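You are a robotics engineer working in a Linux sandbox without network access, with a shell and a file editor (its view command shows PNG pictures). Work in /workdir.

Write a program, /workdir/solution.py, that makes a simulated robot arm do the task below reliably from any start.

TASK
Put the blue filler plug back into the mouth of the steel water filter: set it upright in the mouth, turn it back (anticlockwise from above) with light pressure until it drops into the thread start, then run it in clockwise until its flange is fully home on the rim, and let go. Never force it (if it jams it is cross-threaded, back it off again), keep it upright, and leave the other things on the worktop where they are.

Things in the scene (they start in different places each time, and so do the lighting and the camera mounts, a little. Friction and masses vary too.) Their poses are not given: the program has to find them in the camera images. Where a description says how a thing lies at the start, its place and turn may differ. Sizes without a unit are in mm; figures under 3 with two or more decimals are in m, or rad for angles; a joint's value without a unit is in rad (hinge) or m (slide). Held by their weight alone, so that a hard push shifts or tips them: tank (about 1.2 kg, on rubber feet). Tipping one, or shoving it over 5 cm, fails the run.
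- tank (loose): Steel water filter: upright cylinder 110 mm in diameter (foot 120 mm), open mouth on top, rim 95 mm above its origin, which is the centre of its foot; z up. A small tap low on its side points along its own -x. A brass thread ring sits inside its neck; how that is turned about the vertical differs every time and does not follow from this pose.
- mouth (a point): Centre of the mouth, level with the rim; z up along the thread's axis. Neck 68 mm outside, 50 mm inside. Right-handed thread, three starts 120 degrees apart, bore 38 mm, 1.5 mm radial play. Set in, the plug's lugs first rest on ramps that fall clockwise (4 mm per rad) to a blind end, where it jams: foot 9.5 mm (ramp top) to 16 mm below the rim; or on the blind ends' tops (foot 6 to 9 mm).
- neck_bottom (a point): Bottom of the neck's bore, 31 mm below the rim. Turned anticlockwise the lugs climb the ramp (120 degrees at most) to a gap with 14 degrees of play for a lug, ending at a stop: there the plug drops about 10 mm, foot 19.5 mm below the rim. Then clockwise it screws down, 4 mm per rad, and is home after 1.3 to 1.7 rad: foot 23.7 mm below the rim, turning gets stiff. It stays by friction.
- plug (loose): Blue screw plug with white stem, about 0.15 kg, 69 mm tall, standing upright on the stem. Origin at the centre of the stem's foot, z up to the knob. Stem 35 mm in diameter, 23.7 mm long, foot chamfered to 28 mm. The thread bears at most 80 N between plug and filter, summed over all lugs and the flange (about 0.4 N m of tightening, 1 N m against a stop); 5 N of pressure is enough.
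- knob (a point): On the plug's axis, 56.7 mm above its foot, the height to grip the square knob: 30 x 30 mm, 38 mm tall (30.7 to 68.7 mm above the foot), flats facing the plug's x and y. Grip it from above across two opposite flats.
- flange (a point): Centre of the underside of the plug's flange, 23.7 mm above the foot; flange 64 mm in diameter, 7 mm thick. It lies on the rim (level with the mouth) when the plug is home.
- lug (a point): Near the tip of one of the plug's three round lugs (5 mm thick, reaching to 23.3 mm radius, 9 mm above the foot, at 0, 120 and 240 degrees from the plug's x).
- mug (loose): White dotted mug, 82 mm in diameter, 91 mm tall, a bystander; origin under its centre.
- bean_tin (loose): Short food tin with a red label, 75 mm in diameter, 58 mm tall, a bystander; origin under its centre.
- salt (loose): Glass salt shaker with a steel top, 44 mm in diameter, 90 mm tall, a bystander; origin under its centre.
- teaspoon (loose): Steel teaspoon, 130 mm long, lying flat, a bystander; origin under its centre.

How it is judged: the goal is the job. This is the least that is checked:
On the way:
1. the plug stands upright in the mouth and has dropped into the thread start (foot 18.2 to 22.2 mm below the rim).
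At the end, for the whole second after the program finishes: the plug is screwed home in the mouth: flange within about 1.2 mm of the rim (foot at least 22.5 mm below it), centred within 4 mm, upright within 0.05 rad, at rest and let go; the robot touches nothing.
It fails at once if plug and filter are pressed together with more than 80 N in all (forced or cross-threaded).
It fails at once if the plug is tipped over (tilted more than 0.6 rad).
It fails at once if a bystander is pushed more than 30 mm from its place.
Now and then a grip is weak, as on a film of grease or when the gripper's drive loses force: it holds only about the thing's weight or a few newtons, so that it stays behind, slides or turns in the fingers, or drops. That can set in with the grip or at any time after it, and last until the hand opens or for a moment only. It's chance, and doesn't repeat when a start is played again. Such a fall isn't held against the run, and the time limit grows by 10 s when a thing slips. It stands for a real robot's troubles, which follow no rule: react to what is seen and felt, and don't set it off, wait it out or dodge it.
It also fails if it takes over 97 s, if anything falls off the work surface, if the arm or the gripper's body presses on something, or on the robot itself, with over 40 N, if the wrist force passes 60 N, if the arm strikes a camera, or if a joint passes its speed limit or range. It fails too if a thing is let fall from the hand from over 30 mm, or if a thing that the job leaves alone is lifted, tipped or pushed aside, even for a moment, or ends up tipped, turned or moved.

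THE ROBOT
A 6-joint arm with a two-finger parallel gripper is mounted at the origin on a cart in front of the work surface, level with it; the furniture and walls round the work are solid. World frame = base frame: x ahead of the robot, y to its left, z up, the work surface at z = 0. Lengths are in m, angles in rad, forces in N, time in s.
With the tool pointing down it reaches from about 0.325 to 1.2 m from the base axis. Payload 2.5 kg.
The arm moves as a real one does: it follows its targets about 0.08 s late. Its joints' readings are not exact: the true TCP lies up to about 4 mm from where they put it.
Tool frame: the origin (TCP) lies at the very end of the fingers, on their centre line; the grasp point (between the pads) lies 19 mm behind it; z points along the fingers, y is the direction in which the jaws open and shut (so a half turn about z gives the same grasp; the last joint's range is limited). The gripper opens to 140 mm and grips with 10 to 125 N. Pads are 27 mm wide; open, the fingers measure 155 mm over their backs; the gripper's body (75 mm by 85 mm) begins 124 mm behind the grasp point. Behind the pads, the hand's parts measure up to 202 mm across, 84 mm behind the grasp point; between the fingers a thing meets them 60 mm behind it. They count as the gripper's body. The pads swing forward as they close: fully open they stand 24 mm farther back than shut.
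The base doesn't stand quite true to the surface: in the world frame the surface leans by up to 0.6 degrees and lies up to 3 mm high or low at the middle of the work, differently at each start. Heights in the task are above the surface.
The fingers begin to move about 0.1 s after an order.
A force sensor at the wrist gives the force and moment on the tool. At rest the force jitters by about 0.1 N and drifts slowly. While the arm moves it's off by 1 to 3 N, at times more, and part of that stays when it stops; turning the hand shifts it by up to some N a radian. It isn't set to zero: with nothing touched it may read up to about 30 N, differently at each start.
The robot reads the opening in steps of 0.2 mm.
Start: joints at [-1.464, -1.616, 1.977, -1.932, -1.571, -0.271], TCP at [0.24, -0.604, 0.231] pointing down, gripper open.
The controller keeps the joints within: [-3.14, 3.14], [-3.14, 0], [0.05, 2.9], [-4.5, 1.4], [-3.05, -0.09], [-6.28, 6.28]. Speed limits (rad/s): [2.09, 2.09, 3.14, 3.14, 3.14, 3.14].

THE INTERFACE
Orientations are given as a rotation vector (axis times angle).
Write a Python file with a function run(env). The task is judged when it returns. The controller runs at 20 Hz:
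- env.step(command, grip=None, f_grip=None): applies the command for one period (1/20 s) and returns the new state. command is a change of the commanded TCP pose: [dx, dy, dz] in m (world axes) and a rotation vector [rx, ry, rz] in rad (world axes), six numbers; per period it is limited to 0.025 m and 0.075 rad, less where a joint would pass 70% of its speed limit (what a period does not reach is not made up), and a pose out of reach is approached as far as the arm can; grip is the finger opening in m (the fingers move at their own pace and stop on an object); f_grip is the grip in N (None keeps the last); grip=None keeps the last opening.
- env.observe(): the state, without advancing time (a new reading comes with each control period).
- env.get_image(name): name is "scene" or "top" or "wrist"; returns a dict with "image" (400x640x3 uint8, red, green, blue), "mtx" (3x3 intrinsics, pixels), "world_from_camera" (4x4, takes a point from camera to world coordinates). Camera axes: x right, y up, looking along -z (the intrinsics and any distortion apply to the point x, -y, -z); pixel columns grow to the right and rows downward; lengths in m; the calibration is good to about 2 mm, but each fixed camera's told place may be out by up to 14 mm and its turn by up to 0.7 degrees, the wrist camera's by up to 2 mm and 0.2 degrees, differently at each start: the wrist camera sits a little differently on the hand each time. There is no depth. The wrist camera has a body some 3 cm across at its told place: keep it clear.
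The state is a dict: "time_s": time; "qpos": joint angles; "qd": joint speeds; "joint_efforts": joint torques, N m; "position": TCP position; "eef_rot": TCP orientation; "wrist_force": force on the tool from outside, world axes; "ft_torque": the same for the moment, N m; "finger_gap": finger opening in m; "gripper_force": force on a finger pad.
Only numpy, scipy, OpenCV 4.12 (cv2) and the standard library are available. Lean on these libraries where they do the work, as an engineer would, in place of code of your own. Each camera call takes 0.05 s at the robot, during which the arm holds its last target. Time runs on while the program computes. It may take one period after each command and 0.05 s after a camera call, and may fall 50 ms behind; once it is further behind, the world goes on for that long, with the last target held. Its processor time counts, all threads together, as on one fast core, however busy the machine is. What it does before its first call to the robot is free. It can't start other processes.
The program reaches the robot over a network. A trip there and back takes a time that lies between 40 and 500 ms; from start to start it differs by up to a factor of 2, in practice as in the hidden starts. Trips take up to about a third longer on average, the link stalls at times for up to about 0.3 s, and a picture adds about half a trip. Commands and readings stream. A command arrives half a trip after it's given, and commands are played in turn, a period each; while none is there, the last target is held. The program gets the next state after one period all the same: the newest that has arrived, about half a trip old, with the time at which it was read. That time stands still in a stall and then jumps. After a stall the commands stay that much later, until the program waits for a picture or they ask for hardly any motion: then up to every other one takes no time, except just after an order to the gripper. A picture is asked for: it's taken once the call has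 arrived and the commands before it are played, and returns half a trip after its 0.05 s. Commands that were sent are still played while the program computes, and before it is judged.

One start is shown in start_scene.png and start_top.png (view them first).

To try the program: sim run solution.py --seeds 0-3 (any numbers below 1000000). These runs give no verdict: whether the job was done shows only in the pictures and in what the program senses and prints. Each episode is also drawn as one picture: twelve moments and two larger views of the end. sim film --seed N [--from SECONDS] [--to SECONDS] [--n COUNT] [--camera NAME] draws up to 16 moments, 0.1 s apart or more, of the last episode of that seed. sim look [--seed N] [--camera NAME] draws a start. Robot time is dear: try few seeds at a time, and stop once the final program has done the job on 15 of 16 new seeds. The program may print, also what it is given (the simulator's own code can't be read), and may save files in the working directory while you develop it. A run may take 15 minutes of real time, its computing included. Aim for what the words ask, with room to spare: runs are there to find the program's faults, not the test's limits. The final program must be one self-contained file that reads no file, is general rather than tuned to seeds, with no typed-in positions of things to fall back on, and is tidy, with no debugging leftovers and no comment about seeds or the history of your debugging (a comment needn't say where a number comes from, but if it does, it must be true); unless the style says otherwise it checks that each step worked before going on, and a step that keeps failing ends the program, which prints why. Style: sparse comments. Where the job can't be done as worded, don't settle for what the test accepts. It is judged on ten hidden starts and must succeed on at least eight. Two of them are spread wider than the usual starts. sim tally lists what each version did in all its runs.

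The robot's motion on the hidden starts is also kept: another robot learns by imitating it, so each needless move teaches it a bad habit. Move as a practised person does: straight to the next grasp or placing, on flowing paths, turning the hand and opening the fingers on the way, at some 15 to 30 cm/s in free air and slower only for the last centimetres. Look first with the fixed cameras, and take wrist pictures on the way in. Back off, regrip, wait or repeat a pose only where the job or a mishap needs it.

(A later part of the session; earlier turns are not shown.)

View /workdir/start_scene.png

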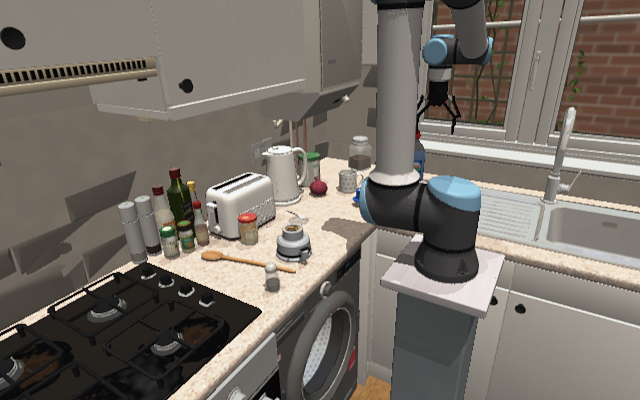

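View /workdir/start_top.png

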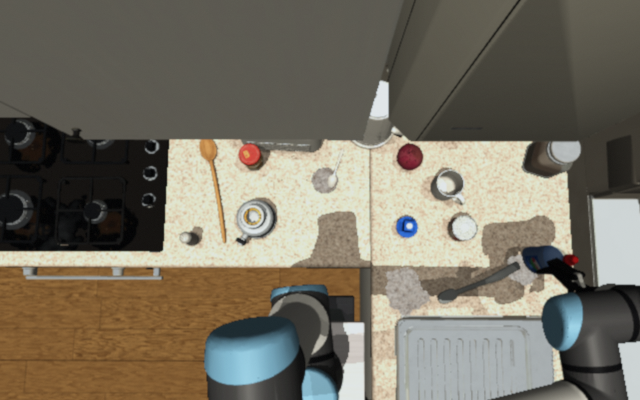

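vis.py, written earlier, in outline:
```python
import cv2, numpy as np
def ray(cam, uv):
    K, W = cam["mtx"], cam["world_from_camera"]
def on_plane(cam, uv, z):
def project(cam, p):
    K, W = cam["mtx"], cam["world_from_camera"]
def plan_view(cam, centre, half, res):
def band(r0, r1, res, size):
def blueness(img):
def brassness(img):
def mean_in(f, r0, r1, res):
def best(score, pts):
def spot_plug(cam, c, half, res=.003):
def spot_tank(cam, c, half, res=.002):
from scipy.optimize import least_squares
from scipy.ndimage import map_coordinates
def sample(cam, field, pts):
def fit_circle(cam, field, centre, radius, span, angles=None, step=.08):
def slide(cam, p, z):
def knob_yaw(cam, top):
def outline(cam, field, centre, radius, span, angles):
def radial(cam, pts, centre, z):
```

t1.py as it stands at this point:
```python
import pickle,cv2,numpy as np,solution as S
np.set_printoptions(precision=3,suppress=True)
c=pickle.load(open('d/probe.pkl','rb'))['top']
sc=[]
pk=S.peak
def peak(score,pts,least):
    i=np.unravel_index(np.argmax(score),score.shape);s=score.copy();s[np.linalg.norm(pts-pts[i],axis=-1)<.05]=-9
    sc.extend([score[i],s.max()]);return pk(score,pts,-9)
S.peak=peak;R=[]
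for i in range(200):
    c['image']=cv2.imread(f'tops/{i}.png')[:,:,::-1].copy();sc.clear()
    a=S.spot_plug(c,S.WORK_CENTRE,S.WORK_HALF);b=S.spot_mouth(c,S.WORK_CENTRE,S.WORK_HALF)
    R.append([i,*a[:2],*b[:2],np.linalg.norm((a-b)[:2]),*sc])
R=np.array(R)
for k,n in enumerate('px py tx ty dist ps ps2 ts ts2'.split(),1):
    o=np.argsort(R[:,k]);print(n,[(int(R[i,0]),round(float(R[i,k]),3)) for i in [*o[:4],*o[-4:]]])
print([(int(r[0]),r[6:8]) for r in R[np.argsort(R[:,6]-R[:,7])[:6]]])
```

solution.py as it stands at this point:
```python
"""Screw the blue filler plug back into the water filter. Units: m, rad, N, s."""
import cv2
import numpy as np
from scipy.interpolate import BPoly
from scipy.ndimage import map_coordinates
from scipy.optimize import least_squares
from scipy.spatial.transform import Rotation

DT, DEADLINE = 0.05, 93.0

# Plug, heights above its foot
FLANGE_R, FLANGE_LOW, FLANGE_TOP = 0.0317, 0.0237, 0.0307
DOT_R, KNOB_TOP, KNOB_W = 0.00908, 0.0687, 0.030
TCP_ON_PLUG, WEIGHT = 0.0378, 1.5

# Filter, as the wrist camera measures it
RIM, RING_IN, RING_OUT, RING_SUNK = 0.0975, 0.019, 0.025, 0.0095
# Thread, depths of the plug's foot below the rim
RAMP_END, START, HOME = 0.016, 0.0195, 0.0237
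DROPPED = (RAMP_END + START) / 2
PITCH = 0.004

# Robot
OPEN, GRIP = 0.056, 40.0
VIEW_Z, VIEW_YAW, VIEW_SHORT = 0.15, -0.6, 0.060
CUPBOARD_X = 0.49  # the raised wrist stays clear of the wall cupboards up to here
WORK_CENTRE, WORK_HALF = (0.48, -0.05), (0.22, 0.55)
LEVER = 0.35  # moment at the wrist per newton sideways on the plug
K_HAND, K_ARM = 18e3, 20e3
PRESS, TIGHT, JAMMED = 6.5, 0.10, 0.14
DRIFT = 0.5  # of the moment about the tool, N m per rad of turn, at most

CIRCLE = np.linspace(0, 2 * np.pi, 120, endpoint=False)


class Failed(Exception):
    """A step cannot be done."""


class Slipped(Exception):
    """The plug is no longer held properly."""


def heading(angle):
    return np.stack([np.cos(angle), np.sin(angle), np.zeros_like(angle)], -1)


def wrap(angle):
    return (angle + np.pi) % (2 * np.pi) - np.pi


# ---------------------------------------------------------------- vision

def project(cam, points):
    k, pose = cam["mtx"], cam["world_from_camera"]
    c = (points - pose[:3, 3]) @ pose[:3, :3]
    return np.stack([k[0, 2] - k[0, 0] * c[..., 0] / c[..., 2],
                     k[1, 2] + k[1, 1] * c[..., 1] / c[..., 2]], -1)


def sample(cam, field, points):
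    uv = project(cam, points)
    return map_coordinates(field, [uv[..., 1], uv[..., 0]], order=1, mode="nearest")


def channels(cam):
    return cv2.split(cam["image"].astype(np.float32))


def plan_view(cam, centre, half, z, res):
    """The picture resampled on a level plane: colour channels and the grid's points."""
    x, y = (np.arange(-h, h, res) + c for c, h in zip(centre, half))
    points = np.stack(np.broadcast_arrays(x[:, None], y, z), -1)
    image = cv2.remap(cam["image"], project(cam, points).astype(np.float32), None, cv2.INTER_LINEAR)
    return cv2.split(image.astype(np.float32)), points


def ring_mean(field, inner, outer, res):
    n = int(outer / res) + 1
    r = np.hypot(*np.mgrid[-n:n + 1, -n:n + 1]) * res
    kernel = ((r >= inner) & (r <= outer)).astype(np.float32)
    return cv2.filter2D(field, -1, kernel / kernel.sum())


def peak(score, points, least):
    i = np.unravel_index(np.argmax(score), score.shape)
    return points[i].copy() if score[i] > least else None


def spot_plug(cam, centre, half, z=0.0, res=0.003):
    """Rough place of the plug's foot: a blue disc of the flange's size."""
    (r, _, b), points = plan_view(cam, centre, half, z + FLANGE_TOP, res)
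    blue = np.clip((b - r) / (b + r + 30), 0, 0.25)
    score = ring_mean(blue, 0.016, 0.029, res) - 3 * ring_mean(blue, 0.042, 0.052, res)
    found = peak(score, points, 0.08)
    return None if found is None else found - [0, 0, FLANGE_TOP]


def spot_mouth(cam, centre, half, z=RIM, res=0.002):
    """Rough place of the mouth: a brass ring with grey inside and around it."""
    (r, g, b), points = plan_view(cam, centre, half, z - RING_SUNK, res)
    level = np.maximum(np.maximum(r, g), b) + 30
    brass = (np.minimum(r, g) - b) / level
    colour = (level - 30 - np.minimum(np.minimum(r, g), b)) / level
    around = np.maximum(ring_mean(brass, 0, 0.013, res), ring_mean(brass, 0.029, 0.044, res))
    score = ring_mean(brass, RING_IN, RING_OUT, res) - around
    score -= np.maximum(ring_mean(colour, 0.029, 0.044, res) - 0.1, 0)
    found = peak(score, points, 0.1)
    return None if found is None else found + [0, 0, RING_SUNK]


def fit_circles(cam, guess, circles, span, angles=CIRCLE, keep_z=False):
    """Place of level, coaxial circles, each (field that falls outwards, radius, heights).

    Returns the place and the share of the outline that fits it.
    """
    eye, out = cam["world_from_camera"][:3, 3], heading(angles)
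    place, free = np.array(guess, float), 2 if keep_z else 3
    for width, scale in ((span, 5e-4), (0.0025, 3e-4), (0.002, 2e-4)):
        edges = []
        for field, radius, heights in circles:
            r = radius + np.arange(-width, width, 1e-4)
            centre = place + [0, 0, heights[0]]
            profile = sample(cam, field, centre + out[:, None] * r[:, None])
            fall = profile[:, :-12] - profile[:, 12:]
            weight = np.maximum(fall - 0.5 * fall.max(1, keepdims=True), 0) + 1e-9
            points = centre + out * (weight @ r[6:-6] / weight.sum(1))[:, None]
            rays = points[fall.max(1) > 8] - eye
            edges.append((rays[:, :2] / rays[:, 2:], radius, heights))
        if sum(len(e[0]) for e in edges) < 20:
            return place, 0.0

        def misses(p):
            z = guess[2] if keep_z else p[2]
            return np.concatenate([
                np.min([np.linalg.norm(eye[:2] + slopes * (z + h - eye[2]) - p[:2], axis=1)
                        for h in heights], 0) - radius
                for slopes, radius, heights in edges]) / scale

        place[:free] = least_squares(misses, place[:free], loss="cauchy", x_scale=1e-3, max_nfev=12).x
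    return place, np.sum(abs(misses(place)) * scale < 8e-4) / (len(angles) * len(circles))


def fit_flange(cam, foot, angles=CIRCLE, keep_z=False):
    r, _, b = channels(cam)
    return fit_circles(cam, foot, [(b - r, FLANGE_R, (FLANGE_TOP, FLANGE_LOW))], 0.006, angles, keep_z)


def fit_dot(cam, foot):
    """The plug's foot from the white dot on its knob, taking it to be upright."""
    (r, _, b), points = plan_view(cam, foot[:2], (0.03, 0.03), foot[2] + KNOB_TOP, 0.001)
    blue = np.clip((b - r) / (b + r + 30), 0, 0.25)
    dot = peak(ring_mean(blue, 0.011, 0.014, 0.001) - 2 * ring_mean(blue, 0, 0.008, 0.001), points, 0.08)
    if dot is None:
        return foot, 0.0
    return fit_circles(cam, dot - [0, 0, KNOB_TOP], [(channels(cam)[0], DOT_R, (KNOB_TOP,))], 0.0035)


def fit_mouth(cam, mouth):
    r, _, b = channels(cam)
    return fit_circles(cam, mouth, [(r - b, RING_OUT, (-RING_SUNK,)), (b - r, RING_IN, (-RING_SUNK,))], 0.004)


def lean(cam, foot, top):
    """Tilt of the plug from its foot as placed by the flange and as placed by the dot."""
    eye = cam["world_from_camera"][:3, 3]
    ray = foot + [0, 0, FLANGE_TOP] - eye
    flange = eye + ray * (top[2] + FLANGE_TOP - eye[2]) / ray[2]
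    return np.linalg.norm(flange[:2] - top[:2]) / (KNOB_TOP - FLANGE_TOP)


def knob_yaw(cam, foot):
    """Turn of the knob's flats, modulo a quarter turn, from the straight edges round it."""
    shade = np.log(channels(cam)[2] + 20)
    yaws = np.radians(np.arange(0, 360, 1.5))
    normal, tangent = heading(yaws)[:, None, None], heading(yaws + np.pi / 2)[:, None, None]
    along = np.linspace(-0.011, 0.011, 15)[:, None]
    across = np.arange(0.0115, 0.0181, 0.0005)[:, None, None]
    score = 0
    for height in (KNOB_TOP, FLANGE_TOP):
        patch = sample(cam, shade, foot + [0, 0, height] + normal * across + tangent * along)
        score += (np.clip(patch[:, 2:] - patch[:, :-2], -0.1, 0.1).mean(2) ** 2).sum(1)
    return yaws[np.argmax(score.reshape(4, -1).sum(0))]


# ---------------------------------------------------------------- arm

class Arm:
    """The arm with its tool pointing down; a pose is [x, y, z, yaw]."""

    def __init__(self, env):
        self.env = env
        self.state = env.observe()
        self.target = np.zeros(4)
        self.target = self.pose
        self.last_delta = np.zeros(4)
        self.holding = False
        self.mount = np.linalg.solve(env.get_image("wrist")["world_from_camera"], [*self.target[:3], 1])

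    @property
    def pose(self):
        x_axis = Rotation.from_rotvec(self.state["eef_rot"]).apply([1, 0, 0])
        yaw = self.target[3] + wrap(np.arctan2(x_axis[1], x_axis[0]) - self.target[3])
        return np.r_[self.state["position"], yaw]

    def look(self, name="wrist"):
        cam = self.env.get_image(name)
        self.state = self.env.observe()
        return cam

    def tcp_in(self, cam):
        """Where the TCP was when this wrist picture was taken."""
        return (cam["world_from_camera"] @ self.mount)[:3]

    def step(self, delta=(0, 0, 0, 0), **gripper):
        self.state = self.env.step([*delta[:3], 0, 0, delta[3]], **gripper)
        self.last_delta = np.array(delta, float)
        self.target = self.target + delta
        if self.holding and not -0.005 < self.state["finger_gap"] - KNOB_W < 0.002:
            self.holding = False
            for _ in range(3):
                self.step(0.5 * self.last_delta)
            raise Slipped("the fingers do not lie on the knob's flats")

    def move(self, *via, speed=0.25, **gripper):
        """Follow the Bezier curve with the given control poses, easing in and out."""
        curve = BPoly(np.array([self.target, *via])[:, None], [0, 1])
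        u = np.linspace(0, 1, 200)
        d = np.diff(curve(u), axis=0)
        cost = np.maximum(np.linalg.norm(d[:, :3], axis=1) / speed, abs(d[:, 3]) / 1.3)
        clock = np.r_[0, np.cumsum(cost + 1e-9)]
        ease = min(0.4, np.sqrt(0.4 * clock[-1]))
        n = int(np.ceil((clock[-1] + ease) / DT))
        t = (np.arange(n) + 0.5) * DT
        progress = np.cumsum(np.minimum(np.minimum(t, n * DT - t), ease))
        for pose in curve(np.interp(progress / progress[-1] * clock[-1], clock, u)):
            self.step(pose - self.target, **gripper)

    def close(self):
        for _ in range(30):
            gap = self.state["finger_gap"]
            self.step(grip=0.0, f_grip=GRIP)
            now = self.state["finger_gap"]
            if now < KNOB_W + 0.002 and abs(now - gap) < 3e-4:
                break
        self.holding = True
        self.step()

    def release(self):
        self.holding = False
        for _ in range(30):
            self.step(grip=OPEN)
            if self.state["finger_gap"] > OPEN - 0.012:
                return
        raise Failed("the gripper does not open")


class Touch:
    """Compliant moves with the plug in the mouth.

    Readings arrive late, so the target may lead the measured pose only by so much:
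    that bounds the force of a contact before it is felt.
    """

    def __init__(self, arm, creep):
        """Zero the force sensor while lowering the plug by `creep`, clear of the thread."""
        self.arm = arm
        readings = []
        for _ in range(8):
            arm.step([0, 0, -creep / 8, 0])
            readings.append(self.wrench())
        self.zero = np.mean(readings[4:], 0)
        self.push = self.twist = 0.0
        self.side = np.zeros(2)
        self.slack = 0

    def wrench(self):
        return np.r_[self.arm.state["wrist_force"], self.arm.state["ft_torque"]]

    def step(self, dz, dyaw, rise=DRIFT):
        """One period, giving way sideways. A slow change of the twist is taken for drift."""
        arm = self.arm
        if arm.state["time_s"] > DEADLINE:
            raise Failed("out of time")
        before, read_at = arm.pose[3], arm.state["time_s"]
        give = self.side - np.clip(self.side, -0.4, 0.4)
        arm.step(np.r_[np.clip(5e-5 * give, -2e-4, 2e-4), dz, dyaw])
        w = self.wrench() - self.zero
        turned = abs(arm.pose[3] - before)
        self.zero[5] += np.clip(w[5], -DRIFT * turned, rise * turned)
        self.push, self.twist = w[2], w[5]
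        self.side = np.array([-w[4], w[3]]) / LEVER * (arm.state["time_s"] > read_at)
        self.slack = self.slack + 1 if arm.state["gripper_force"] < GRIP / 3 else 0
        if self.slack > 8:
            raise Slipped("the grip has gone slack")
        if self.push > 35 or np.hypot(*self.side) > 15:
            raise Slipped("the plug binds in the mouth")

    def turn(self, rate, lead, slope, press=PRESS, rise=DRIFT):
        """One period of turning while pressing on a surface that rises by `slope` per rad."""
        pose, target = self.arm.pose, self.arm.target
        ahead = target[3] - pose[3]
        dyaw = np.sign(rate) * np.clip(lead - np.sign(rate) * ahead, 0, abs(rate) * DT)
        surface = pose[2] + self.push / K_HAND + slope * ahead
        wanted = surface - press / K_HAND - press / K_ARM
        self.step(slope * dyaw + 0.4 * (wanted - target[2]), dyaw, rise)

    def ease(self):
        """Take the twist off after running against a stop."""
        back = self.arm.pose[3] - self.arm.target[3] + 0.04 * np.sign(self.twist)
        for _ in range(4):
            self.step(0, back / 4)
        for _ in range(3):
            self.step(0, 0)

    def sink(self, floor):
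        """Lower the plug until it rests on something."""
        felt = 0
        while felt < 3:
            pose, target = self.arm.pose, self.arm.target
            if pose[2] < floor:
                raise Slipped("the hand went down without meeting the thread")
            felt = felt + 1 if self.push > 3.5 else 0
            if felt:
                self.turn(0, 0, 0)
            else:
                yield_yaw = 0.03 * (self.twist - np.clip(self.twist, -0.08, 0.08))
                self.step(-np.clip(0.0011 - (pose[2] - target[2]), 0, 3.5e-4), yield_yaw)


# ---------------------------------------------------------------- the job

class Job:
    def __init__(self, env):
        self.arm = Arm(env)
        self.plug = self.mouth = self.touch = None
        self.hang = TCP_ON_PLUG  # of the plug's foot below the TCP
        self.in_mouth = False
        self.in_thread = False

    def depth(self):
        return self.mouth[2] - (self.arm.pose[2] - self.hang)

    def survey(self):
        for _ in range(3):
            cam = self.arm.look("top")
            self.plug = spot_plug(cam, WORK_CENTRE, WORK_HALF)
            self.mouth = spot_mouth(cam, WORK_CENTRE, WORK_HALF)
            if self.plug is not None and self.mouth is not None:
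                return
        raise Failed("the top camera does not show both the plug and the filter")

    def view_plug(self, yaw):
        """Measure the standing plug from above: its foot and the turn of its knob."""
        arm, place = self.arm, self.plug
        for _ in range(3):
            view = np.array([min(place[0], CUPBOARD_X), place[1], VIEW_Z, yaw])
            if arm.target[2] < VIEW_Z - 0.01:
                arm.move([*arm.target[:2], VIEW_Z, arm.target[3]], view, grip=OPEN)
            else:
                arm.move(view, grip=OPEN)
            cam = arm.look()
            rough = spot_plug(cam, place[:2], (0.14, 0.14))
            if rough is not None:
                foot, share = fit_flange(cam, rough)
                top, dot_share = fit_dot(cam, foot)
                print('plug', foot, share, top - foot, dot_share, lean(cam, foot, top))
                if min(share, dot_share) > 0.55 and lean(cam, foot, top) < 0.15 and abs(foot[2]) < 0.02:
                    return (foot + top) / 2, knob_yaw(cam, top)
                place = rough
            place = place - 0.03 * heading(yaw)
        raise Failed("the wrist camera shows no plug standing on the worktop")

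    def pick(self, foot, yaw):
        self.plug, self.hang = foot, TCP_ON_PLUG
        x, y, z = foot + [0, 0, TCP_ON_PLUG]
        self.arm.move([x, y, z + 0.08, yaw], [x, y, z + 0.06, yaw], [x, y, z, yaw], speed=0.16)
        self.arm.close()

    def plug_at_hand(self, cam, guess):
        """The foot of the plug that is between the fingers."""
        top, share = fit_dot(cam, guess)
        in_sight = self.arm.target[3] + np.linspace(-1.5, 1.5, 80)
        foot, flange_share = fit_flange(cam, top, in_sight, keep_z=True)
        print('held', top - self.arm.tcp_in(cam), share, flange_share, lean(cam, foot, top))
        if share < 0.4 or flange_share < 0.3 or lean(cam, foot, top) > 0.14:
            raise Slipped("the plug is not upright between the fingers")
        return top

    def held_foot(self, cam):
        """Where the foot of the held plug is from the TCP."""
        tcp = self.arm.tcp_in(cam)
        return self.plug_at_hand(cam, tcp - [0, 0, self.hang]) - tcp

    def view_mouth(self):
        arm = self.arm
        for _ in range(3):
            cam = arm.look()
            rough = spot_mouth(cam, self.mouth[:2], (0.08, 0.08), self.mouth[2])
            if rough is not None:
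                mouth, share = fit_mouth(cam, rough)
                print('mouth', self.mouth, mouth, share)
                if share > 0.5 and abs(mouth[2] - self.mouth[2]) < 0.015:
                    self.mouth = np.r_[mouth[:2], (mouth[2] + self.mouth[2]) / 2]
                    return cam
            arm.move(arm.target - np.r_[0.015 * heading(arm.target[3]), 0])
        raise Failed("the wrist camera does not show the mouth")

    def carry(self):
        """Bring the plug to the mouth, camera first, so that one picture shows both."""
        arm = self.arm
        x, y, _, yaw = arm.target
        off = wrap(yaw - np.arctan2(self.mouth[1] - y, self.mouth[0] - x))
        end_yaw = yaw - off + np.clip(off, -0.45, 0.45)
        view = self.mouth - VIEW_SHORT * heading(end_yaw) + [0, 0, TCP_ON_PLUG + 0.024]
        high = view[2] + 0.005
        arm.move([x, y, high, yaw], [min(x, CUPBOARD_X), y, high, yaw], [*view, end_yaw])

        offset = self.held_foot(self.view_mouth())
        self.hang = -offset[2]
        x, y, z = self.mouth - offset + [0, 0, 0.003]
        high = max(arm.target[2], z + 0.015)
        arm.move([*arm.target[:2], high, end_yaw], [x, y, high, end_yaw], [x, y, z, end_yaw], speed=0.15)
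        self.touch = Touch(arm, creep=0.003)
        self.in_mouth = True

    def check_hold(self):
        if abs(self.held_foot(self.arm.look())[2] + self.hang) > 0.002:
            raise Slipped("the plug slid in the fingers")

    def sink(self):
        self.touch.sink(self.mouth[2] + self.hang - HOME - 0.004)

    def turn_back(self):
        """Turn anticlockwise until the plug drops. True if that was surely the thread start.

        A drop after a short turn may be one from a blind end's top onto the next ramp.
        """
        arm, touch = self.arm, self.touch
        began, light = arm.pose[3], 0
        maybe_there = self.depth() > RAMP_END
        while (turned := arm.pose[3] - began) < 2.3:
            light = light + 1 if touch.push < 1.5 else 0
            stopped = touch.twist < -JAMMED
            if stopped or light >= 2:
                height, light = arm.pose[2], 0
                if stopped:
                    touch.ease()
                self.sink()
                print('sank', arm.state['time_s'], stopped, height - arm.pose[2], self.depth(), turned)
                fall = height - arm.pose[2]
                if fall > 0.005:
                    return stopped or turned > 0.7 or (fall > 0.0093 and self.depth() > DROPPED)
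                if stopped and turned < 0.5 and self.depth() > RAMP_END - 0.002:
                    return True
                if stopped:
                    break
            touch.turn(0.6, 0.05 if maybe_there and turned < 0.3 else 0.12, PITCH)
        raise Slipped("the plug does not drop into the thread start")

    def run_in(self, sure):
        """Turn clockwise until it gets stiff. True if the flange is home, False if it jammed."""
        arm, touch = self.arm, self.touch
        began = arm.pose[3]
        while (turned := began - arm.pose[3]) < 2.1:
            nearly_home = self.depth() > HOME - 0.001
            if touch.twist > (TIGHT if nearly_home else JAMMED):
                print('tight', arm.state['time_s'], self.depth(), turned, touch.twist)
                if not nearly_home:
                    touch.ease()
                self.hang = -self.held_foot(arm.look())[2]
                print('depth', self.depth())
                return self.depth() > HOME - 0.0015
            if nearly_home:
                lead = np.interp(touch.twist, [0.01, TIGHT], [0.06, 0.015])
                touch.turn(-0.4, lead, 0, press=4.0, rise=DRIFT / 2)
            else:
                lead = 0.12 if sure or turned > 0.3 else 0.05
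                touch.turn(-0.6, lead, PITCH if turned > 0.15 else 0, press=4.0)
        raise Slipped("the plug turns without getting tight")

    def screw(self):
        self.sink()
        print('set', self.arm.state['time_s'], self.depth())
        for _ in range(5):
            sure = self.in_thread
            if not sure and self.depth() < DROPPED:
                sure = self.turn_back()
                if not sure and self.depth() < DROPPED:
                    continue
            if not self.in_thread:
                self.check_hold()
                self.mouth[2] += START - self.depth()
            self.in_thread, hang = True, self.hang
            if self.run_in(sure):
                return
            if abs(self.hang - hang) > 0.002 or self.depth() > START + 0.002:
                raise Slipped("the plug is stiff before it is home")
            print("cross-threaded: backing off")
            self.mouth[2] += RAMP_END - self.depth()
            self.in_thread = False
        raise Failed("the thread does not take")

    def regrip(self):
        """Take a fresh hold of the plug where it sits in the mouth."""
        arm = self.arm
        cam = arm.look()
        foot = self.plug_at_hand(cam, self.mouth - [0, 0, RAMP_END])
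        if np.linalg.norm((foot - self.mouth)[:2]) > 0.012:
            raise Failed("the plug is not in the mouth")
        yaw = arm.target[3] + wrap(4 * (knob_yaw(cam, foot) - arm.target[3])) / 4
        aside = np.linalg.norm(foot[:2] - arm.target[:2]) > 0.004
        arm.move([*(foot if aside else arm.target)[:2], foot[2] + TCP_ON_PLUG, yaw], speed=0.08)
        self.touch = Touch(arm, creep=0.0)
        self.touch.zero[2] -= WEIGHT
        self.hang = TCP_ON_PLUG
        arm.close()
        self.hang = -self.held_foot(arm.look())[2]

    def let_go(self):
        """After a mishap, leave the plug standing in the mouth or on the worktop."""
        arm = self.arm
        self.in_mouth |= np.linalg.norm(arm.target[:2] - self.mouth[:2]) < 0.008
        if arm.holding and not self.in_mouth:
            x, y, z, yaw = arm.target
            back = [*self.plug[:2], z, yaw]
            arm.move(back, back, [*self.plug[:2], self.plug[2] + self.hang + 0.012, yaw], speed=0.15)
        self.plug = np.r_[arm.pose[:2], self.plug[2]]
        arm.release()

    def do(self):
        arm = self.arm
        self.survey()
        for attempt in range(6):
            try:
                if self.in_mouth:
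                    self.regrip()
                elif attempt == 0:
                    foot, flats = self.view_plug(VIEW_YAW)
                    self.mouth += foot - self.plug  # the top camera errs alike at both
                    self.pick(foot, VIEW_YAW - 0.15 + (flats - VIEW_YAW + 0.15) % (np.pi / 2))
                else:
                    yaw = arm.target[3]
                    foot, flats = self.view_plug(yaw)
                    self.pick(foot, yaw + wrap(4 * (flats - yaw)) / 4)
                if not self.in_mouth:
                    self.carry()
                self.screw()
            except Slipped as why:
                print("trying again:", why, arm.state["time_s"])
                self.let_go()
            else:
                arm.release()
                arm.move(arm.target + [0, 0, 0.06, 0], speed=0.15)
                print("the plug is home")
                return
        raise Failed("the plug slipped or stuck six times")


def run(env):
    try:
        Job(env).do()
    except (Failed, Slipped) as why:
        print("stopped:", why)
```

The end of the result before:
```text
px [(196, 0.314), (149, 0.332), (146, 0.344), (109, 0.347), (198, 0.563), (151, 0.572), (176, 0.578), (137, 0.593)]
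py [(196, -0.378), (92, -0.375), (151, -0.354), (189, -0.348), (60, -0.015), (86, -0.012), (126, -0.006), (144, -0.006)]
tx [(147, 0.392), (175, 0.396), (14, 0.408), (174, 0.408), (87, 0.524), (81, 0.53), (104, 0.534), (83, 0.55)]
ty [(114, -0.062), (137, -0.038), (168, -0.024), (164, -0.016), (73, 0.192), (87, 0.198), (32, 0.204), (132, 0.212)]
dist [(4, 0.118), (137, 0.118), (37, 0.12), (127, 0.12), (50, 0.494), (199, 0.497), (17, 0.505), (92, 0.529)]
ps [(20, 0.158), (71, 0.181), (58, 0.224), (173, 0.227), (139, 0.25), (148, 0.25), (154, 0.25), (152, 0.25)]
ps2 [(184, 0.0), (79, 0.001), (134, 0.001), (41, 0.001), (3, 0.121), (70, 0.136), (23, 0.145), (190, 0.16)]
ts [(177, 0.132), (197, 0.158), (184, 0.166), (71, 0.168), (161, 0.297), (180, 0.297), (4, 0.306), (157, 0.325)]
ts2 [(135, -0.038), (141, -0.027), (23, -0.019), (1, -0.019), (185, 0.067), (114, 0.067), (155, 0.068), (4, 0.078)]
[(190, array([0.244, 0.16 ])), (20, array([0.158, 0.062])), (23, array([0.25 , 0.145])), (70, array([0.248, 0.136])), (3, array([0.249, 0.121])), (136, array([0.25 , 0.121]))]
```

```bash
cd /workdir; cat >> t1.py <<'E'
I=[]
def peak2(score,pts,least):
    i=np.unravel_index(np.argmax(score),score.shape);s=score.copy();s[np.linalg.norm(pts-pts[i],axis=-1)<.05]=-9
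    sc.extend([pts[i],pts[np.unravel_index(np.argmax(s),s.shape)]]);return pts[i]
S.peak=peak2
for i in (190,23,70,20,71,177,137,176,151,196,83,114,104,92,198):
    c['image']=cv2.imread(f'tops/{i}.png')[:,:,::-1].copy();sc.clear()
    S.spot_plug(c,S.WORK_CENTRE,S.WORK_HALF);S.spot_mouth(c,S.WORK_CENTRE,S.WORK_HALF)
    im=c['image'][:,:,::-1].copy()
    for p,col in zip(sc,[(0,255,0),(0,0,255),(0,255,255)]): cv2.circle(im,tuple(S.project(c,p).astype(int)),20,col,1)
    im=cv2.resize(im[100:320,180:600],None,fx=1.5,fy=1.5);cv2.putText(im,str(i),(5,25),0,.9,(255,255,255),2);I.append(im)
cv2.imwrite('m.png',np.vstack([np.hstack(I[i:i+3]) for i in range(0,15,3)]))
E
python3 t1.py >/dev/null
```

View /workdir/m.png

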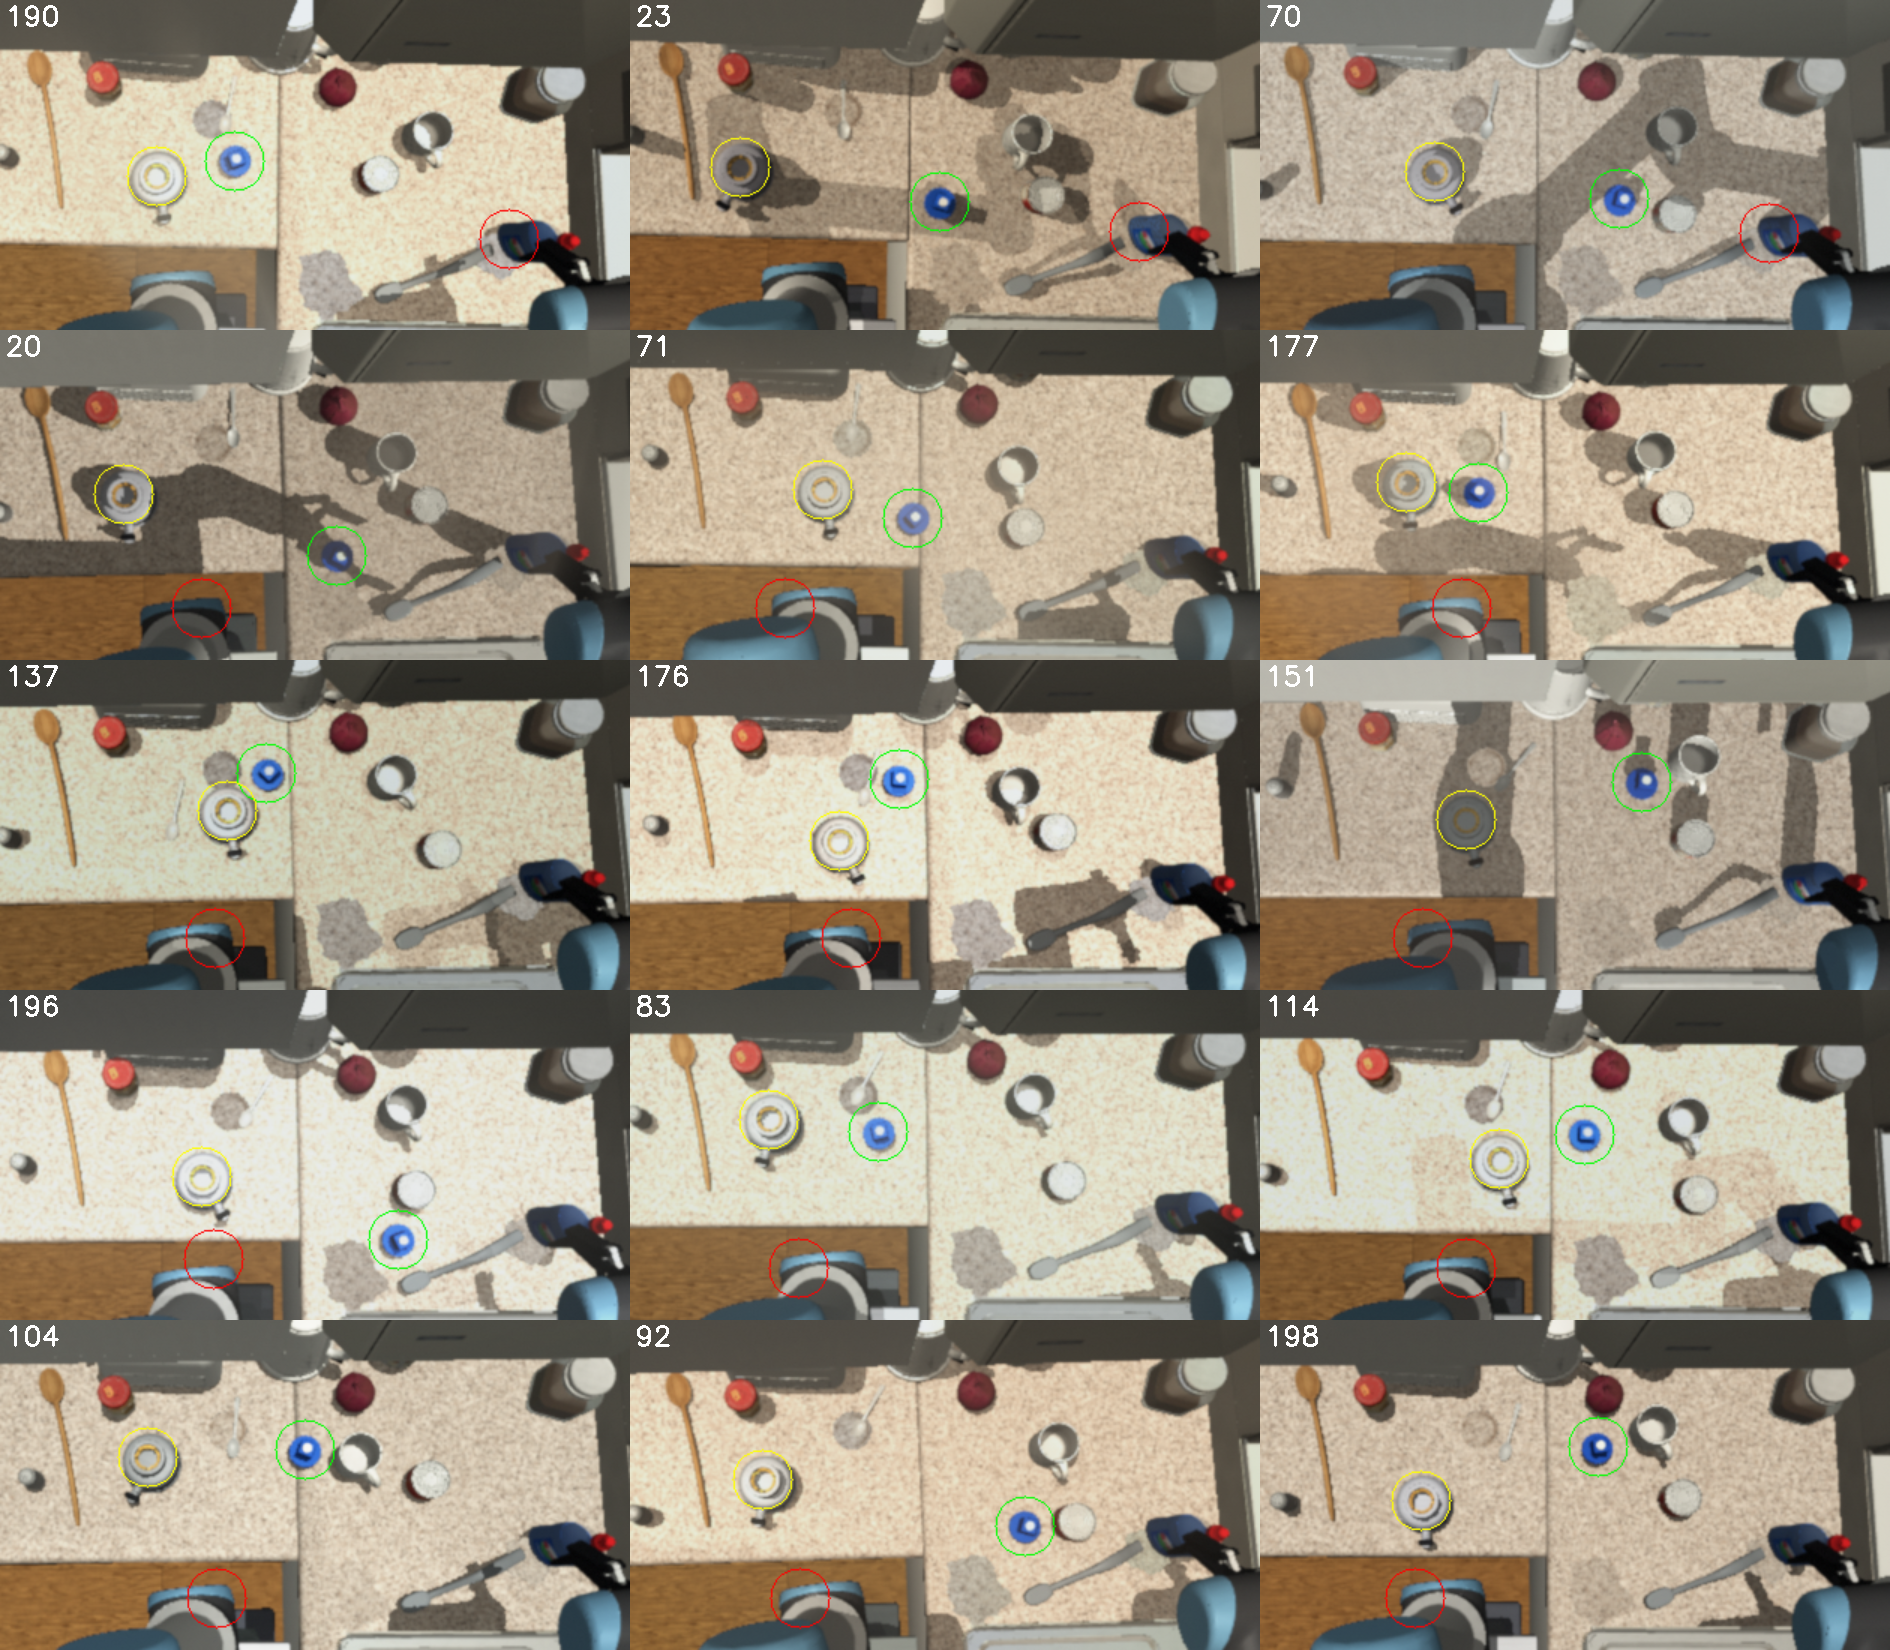

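```bash
cd /workdir; python3 - <<'E'
import pickle,cv2,numpy as np
D=pickle.load(open('d/probe.pkl','rb'))
im=D['scene']['image'][:,:,::-1]
a=cv2.resize(im[40:260,140:400],None,fx=6,fy=6,interpolation=cv2.INTER_CUBIC)
for u in range(140,400,20): cv2.putText(a,str(u),((u-140)*6+3,15),0,.5,(0,255,255),1);cv2.line(a,((u-140)*6+3,0),((u-140)*6+3,25),(0,255,255))
for v in range(40,260,20): cv2.putText(a,str(v),(0,(v-40)*6),0,.5,(0,255,255),1);cv2.line(a,(0,(v-40)*6+3),(35,(v-40)*6+3),(0,255,255))
import solution as S
for p in [(.4615,.0125,.097),(.448,-.272,.069)]:
    uv=S.project(D['scene'],np.array(p));print(uv,S.project(D['top'],np.array(p)));cv2.circle(a,tuple(((uv-[140,40])*6+3).astype(int)),4,(0,0,255),-1)
cv2.imwrite('m.png',a)
E
```

View /workdir/m.png

```text
[306.48126005 207.93814857] [314.16348526 215.66565351]
[346.10861928 188.37200851] [411.29578182 220.89599896]
```

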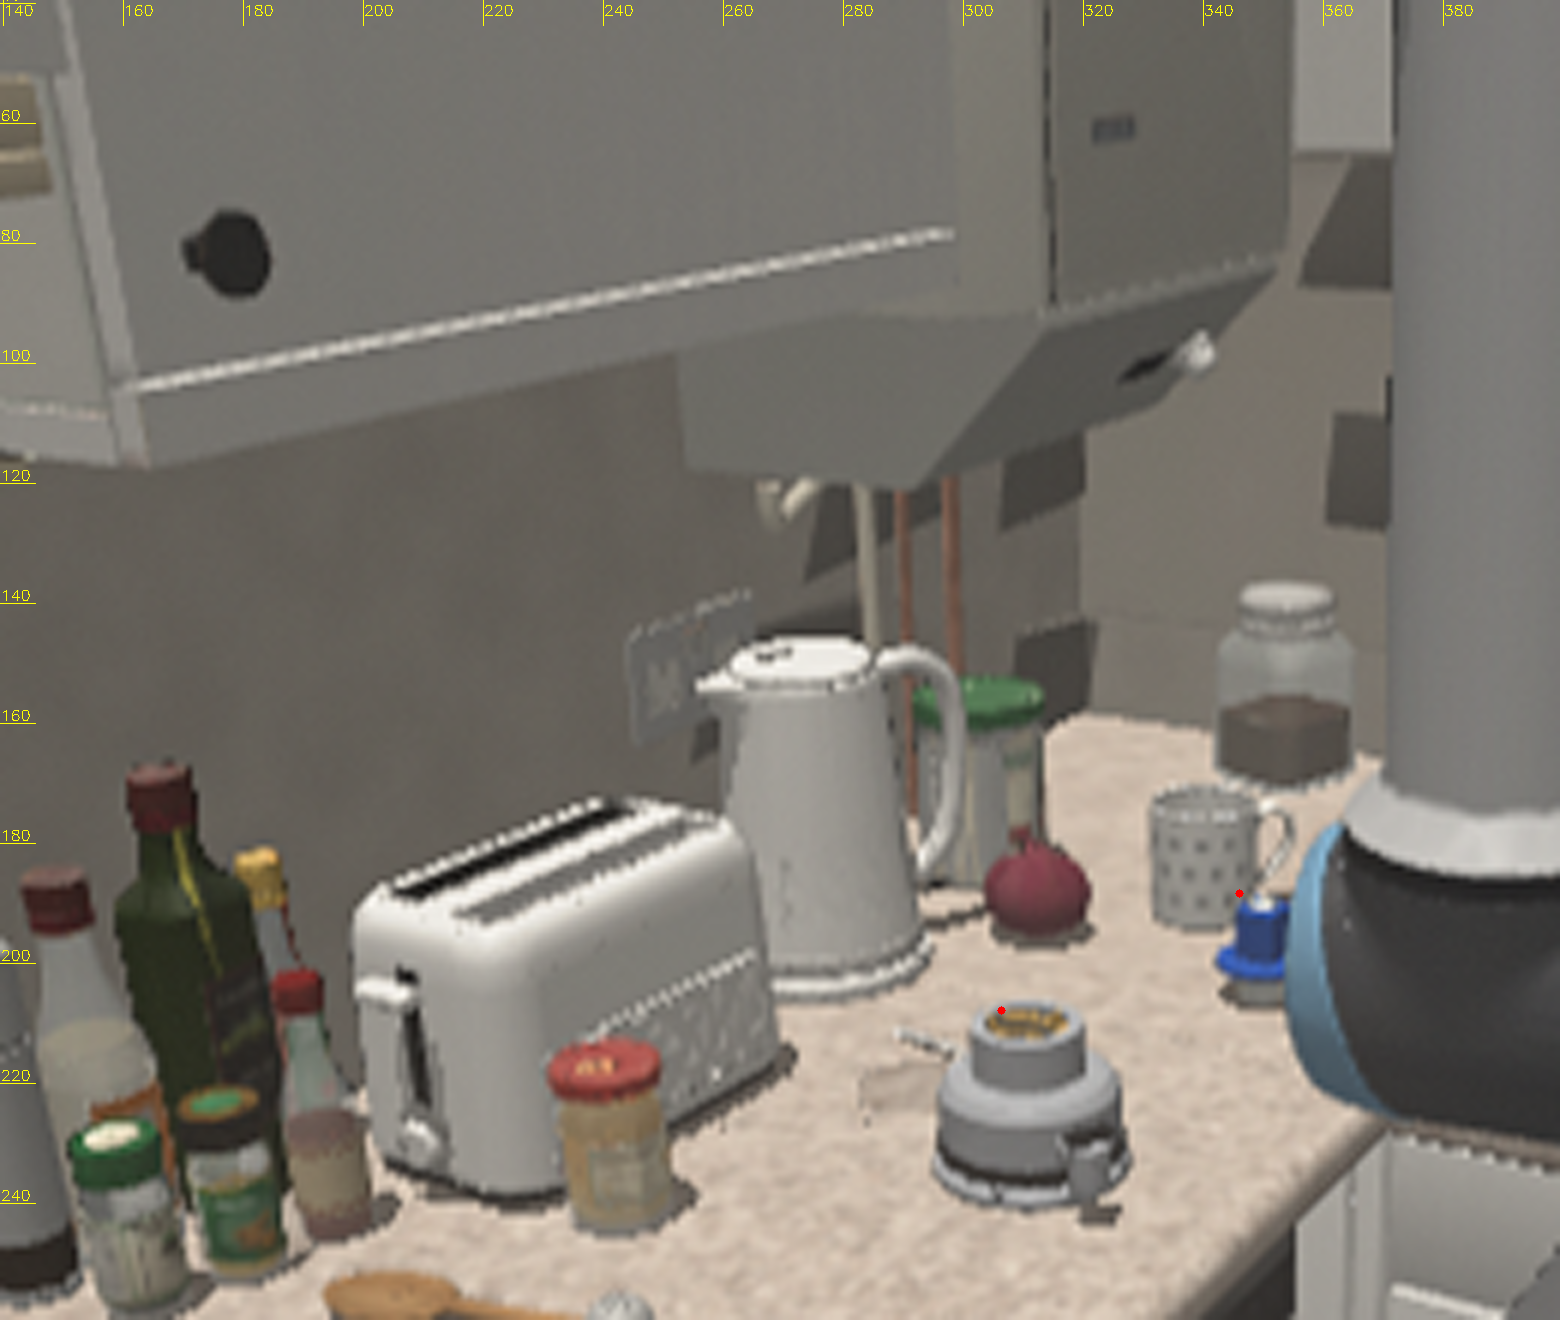

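```bash
cd /workdir; python3 - <<'E'
import pickle,cv2,numpy as np
from vis import ray
np.set_printoptions(precision=3,suppress=True)
D=pickle.load(open('d/probe.pkl','rb'));c=D['top'];s=D['scene']
g=c['image'].mean(2)
def edge(u): return 120+np.argmax(np.diff(g[120:150,u-3:u+3].mean(1)))+.5+1.5
for (u1,u2),pts in (((200,345),[(164,117),(298,88),(162,104),(298,78.5)]),((440,520),[(315,92.5),(353,83)])):
    o1,d1=ray(c,(u1,edge(u1)));_,d2=ray(c,(u2,edge(u2)));n=np.cross(d1,d2);print(edge(u1),edge(u2))
    for u,v in pts:
        o,d=ray(s,(u-4.3,v-1.8));print(o+d*((o1-o)@n)/(d@n))
# wrist top from scene
for n,uv in (('cap top',(437,35)),('tcp',(430,134))):
    o,d=ray(s,(uv[0]-4.3,uv[1]-1.8));print(n,o+d*(-.604-o[1])/d[1])
E
```

```text
136.0 137.0
[0.587 0.444 0.496]
[ 0.583 -0.126  0.487]
[0.577 0.449 0.528]
[ 0.573 -0.115  0.52 ]
140.0 140.0
[ 0.585 -0.243  0.455]
[ 0.585 -0.568  0.449]
cap top [ 0.241 -0.604  0.639]
tcp [ 0.232 -0.604  0.248]
```

```bash
cd /workdir; python3 - <<'E'
s=open('solution.py').read()
def rep(a,b):
    global s
    assert s.count(a)==1,a
    s=s.replace(a,b)
rep("CUPBOARD_X = 0.49  # the raised wrist stays clear of the wall cupboards up to here","CUPBOARD_X, WRIST_UP = 0.515, 0.38  # the raised wrist clears the wall cupboards up to this x")
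rep("WORK_CENTRE, WORK_HALF = (0.48, -0.05), (0.22, 0.55)","WORK_CENTRE, WORK_HALF = (0.48, -0.05), (0.27, 0.58)")
rep('''    kernel = ((r >= inner) & (r <= outer)).astype(np.float32)
    return cv2.filter2D(field, -1, kernel / kernel.sum())
''','''    kernel = ((r >= inner) & (r <= outer)).astype(np.float32)
    mean = cv2.filter2D(field, -1, kernel / kernel.sum())
    return np.pad(mean[n:-n, n:-n], n, constant_values=np.nan)
''')
rep("np.argmax(score), score.shape","np.nanargmax(score), score.shape")
rep("found = peak(score, points, 0.1)","found = peak(score, points, 0.07)")
rep("found = peak(score, points, 0.08)","found = peak(score, points, 0.06)")
rep("(0.03, 0.03), foot[2]","(0.04, 0.04), foot[2]")
rep("(0.14, 0.14)","(0.18, 0.18)")
rep("(0.08, 0.08), self.mouth[2]","(0.11, 0.11), self.mouth[2]")
rep('''        self.holding = False
        self.mount''','''        self.holding = False
        self.x_limit, self.tilt = CUPBOARD_X, 0.0
        self.mount''')
rep('''    def step(self, delta=(0, 0, 0, 0), **gripper):
        self.state = self.env.step([*delta[:3], 0, 0, delta[3]], **gripper)
        self.last_delta = np.array(delta, float)
        self.target = self.target + delta
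''','''    def tilt_at(self, pose):
        """How far the wrist leans back to miss the cupboards; down at the worktop it fits under them."""
        beyond = np.maximum(pose[..., 0] - self.x_limit, 0)
        return beyond / WRIST_UP * np.interp(pose[..., 2], [0.047, 0.075], [0, 1])

    def step(self, delta=(0, 0, 0, 0), **gripper):
        self.last_delta = np.array(delta, float)
        self.target = self.target + delta
        tilt = np.clip(self.tilt_at(self.target), self.tilt - 0.035, self.tilt + 0.035)
        turn = Rotation.from_euler("yzy", [self.tilt, delta[3], 0]) if False else \\
            Rotation.from_euler("y", -tilt) * Rotation.from_euler("yz", [self.tilt, delta[3]])
        self.tilt = tilt
        self.state = self.env.step([*delta[:3], *turn.as_rotvec()], **gripper)
'''.replace('''Rotation.from_euler("yzy", [self.tilt, delta[3], 0]) if False else \\
            ''',''))
rep('''        d = np.diff(curve(u), axis=0)
        cost = np.maximum(np.linalg.norm(d[:, :3], axis=1) / speed, abs(d[:, 3]) / 1.3)
''','''        d, tilting = np.diff(curve(u), axis=0), np.diff(self.tilt_at(curve(u)))
        cost = np.max([np.linalg.norm(d[:, :3], axis=1) / speed, abs(d[:, 3]) / 1.3, abs(tilting) / 0.5], 0)
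''')
rep('''        end_yaw = yaw - off + np.clip(off, -0.45, 0.45)
''','''        widest = np.arccos(np.clip((self.mouth[0] - CUPBOARD_X) / VIEW_SHORT, -1, 1))
        end_yaw = yaw + np.clip(off, -0.45, 0.45) - off
        end_yaw += np.clip(wrap(end_yaw), -widest, widest) - wrap(end_yaw)
''')
rep('''        high = view[2] + 0.005
        arm.move([x, y, high, yaw], [min(x, CUPBOARD_X), y, high, yaw], [*view, end_yaw])
''','''        above = [x, y, view[2] + 0.005, yaw]
        arm.move(above, above, [*view, end_yaw])
''')
rep('''        high = max(arm.target[2], z + 0.015)
''','''        high = max(arm.target[2], z + 0.015)
        arm.x_limit = max(CUPBOARD_X, x + 0.015)  # in the mouth the plug must be upright
''')
rep('''        arm, place = self.arm, self.plug
''','''        arm, place = self.arm, self.plug
        arm.x_limit = CUPBOARD_X
''')
rep("arm.target + [0, 0, 0.06, 0]","arm.target + [0, 0, 0.05, 0]")
open('solution.py','w').write(s)
E
sed -i 's/np.argmax(s/np.nanargmax(s/g; s/s\.max()/np.nanmax(s)/' t1.py; python3 t1.py; cat solution.py hook.py > dbg.py; sim run dbg.py --seeds 137,83,151 || true
```

```text
px [(196, 0.315), (149, 0.333), (146, 0.345), (109, 0.348), (198, 0.561), (151, 0.573), (176, 0.579), (137, 0.591)]
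py [(196, -0.378), (92, -0.375), (151, -0.354), (189, -0.351), (60, -0.015), (86, -0.012), (126, -0.006), (144, -0.006)]
tx [(147, 0.392), (175, 0.396), (14, 0.408), (174, 0.408), (87, 0.524), (81, 0.53), (104, 0.534), (83, 0.55)]
ty [(114, -0.062), (137, -0.038), (168, -0.024), (164, -0.016), (73, 0.192), (87, 0.198), (32, 0.204), (132, 0.212)]
dist [(137, 0.117), (4, 0.118), (37, 0.12), (127, 0.12), (50, 0.494), (199, 0.494), (17, 0.506), (92, 0.528)]
ps [(20, 0.157), (71, 0.181), (58, 0.226), (173, 0.227), (139, 0.25), (144, 0.25), (148, 0.25), (152, 0.25)]
ps2 [(33, 0.007), (4, 0.007), (184, 0.01), (78, 0.013), (172, 0.059), (178, 0.06), (128, 0.06), (170, 0.061)]
ts [(177, 0.132), (197, 0.158), (184, 0.166), (71, 0.168), (161, 0.297), (180, 0.297), (4, 0.306), (157, 0.325)]
ts2 [(135, -0.038), (23, -0.028), (141, -0.024), (17, -0.024), (4, 0.065), (185, 0.067), (114, 0.067), (155, 0.068)]
[(20, array([0.157, 0.033])), (71, array([0.181, 0.037])), (170, array([0.248, 0.061])), (189, array([0.244, 0.055])), (191, array([0.247, 0.057])), (172, array([0.249, 0.059]))]
seed 137: ran (23.42 s, 0.06 s of it while the program computed)
  peaks (forces smoothed over 0.04 s; joint_speed as a share of its limit): {'wrist_N': 14.0, 'joint_speed': 0.4}
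  printed:
    plug [ 0.5666 -0.1328  0.0007] 0.8333333333333334 [-0.0005  0.0005 -0.0009] 1.0 0.01725909181227178
    mouth [ 0.4834 -0.0515  0.0977] [ 0.4838 -0.0472  0.0961] 0.9583333333333334
    held [ 0.0006  0.0014 -0.0373] 1.0 0.825 0.011525337451003531
    set 11.9583 0.015886751371172195
    sank 12.7083 False 0.0005669232809020902 0.015995553894185055 0.13648487905322093
    sank 13.5083 True 0.00025029124322989427 0.015981236523541276 0.22461896312483698
    held [ 0.0002  0.0017 -0.0421] 1.0 0.8125 0.018568272202892443
    trying again: the plug slid in the fingers 13.6833
    held [ 0.0003  0.0014 -0.0416] 1.0 0.7875 0.020740306737076487
    held [ 0.0004  0.0014 -0.0386] 1.0 0.85 0.01829262861776246
    set 15.5167 0.02122194485837793
    held [ 0.0003  0.0015 -0.0383] 1.0 0.85 0.019628093030452962
    tight 20.8417 0.023360938753528196 1.6512910527609033 0.10416142705536041
    held [ 0.0015 -0.0004 -0.0379] 1.0 0.825 0.018259990141020685
    depth 0.022667161318786377
    the plug is home
    d/r_025.pkl
seed 83: ran (21.08 s, 0.05 s of it while the program computed)
  peaks (forces smoothed over 0.04 s; joint_speed as a share of its limit): {'wrist_N': 9.85, 'joint_speed': 0.42}
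  printed:
    plug [ 0.499  -0.0791 -0.0005] 0.85 [ 0.0001 -0.0004  0.0035] 1.0 0.01592157459251132
    mouth [0.5181 0.1337 0.0987] [0.5182 0.1331 0.0999] 0.9458333333333333
    held [-0.0009 -0.0009 -0.0363] 1.0 0.8625 0.006919403560097977
    set 10.4083 0.013649848890667782
    sank 14.4583 False 0.009892688594990276 0.019268064329517345 1.2325470583111244
    held [ 0.0005 -0.0011 -0.0362] 1.0 0.8375 0.009838104239112966
    tight 18.4 0.02361107362289669 1.6451994670518988 0.10339026012062663
    held [-0.0013 -0.0006 -0.0366] 1.0 0.85 0.006237301692640306
    depth 0.023906309880321747
    the plug is home
    d/r_023.pkl
seed 151: ran (23.4 s, 0.06 s of it while the program computed)
  peaks (forces smoothed over 0.04 s; joint_speed as a share of its limit): {'wrist_N': 11.32, 'joint_speed': 0.37}
  printed:
    plug [ 0.5418 -0.3542  0.0011] 0.8583333333333333 [-0.0008  0.0008 -0.002 ] 1.0 0.020947299446407757
    mouth [0.4554 0.0042 0.0976] [ 0.4568 -0.0014  0.0944] 0.9541666666666667
    held [-0.001  -0.0008 -0.0369] 1.0 0.8 0.008112878642950391
    set 11.2667 0.015650064599264005
    sank 16.2667 False 0.009921314450028612 0.02154330936249746 1.0429297359311314
    held [-0.0001 -0.001  -0.0361] 1.0 0.75 0.0045486147463916155
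    tight 20.7833 0.023451750361374174 1.4744434943522409 0.10454733352019327
    held [-0.0012 -0.0002 -0.0364] 1.0 0.775 0.0027113337888726944
    depth 0.022908013641777192
    the plug is home
    d/r_024.pkl
seed 83 drawn, picture: /workdir/pics/film_26_83.png
seed 137 drawn, picture: /workdir/pics/film_26_137.png
seed 151 drawn, picture: /workdir/pics/film_26_151.png
3 run
```

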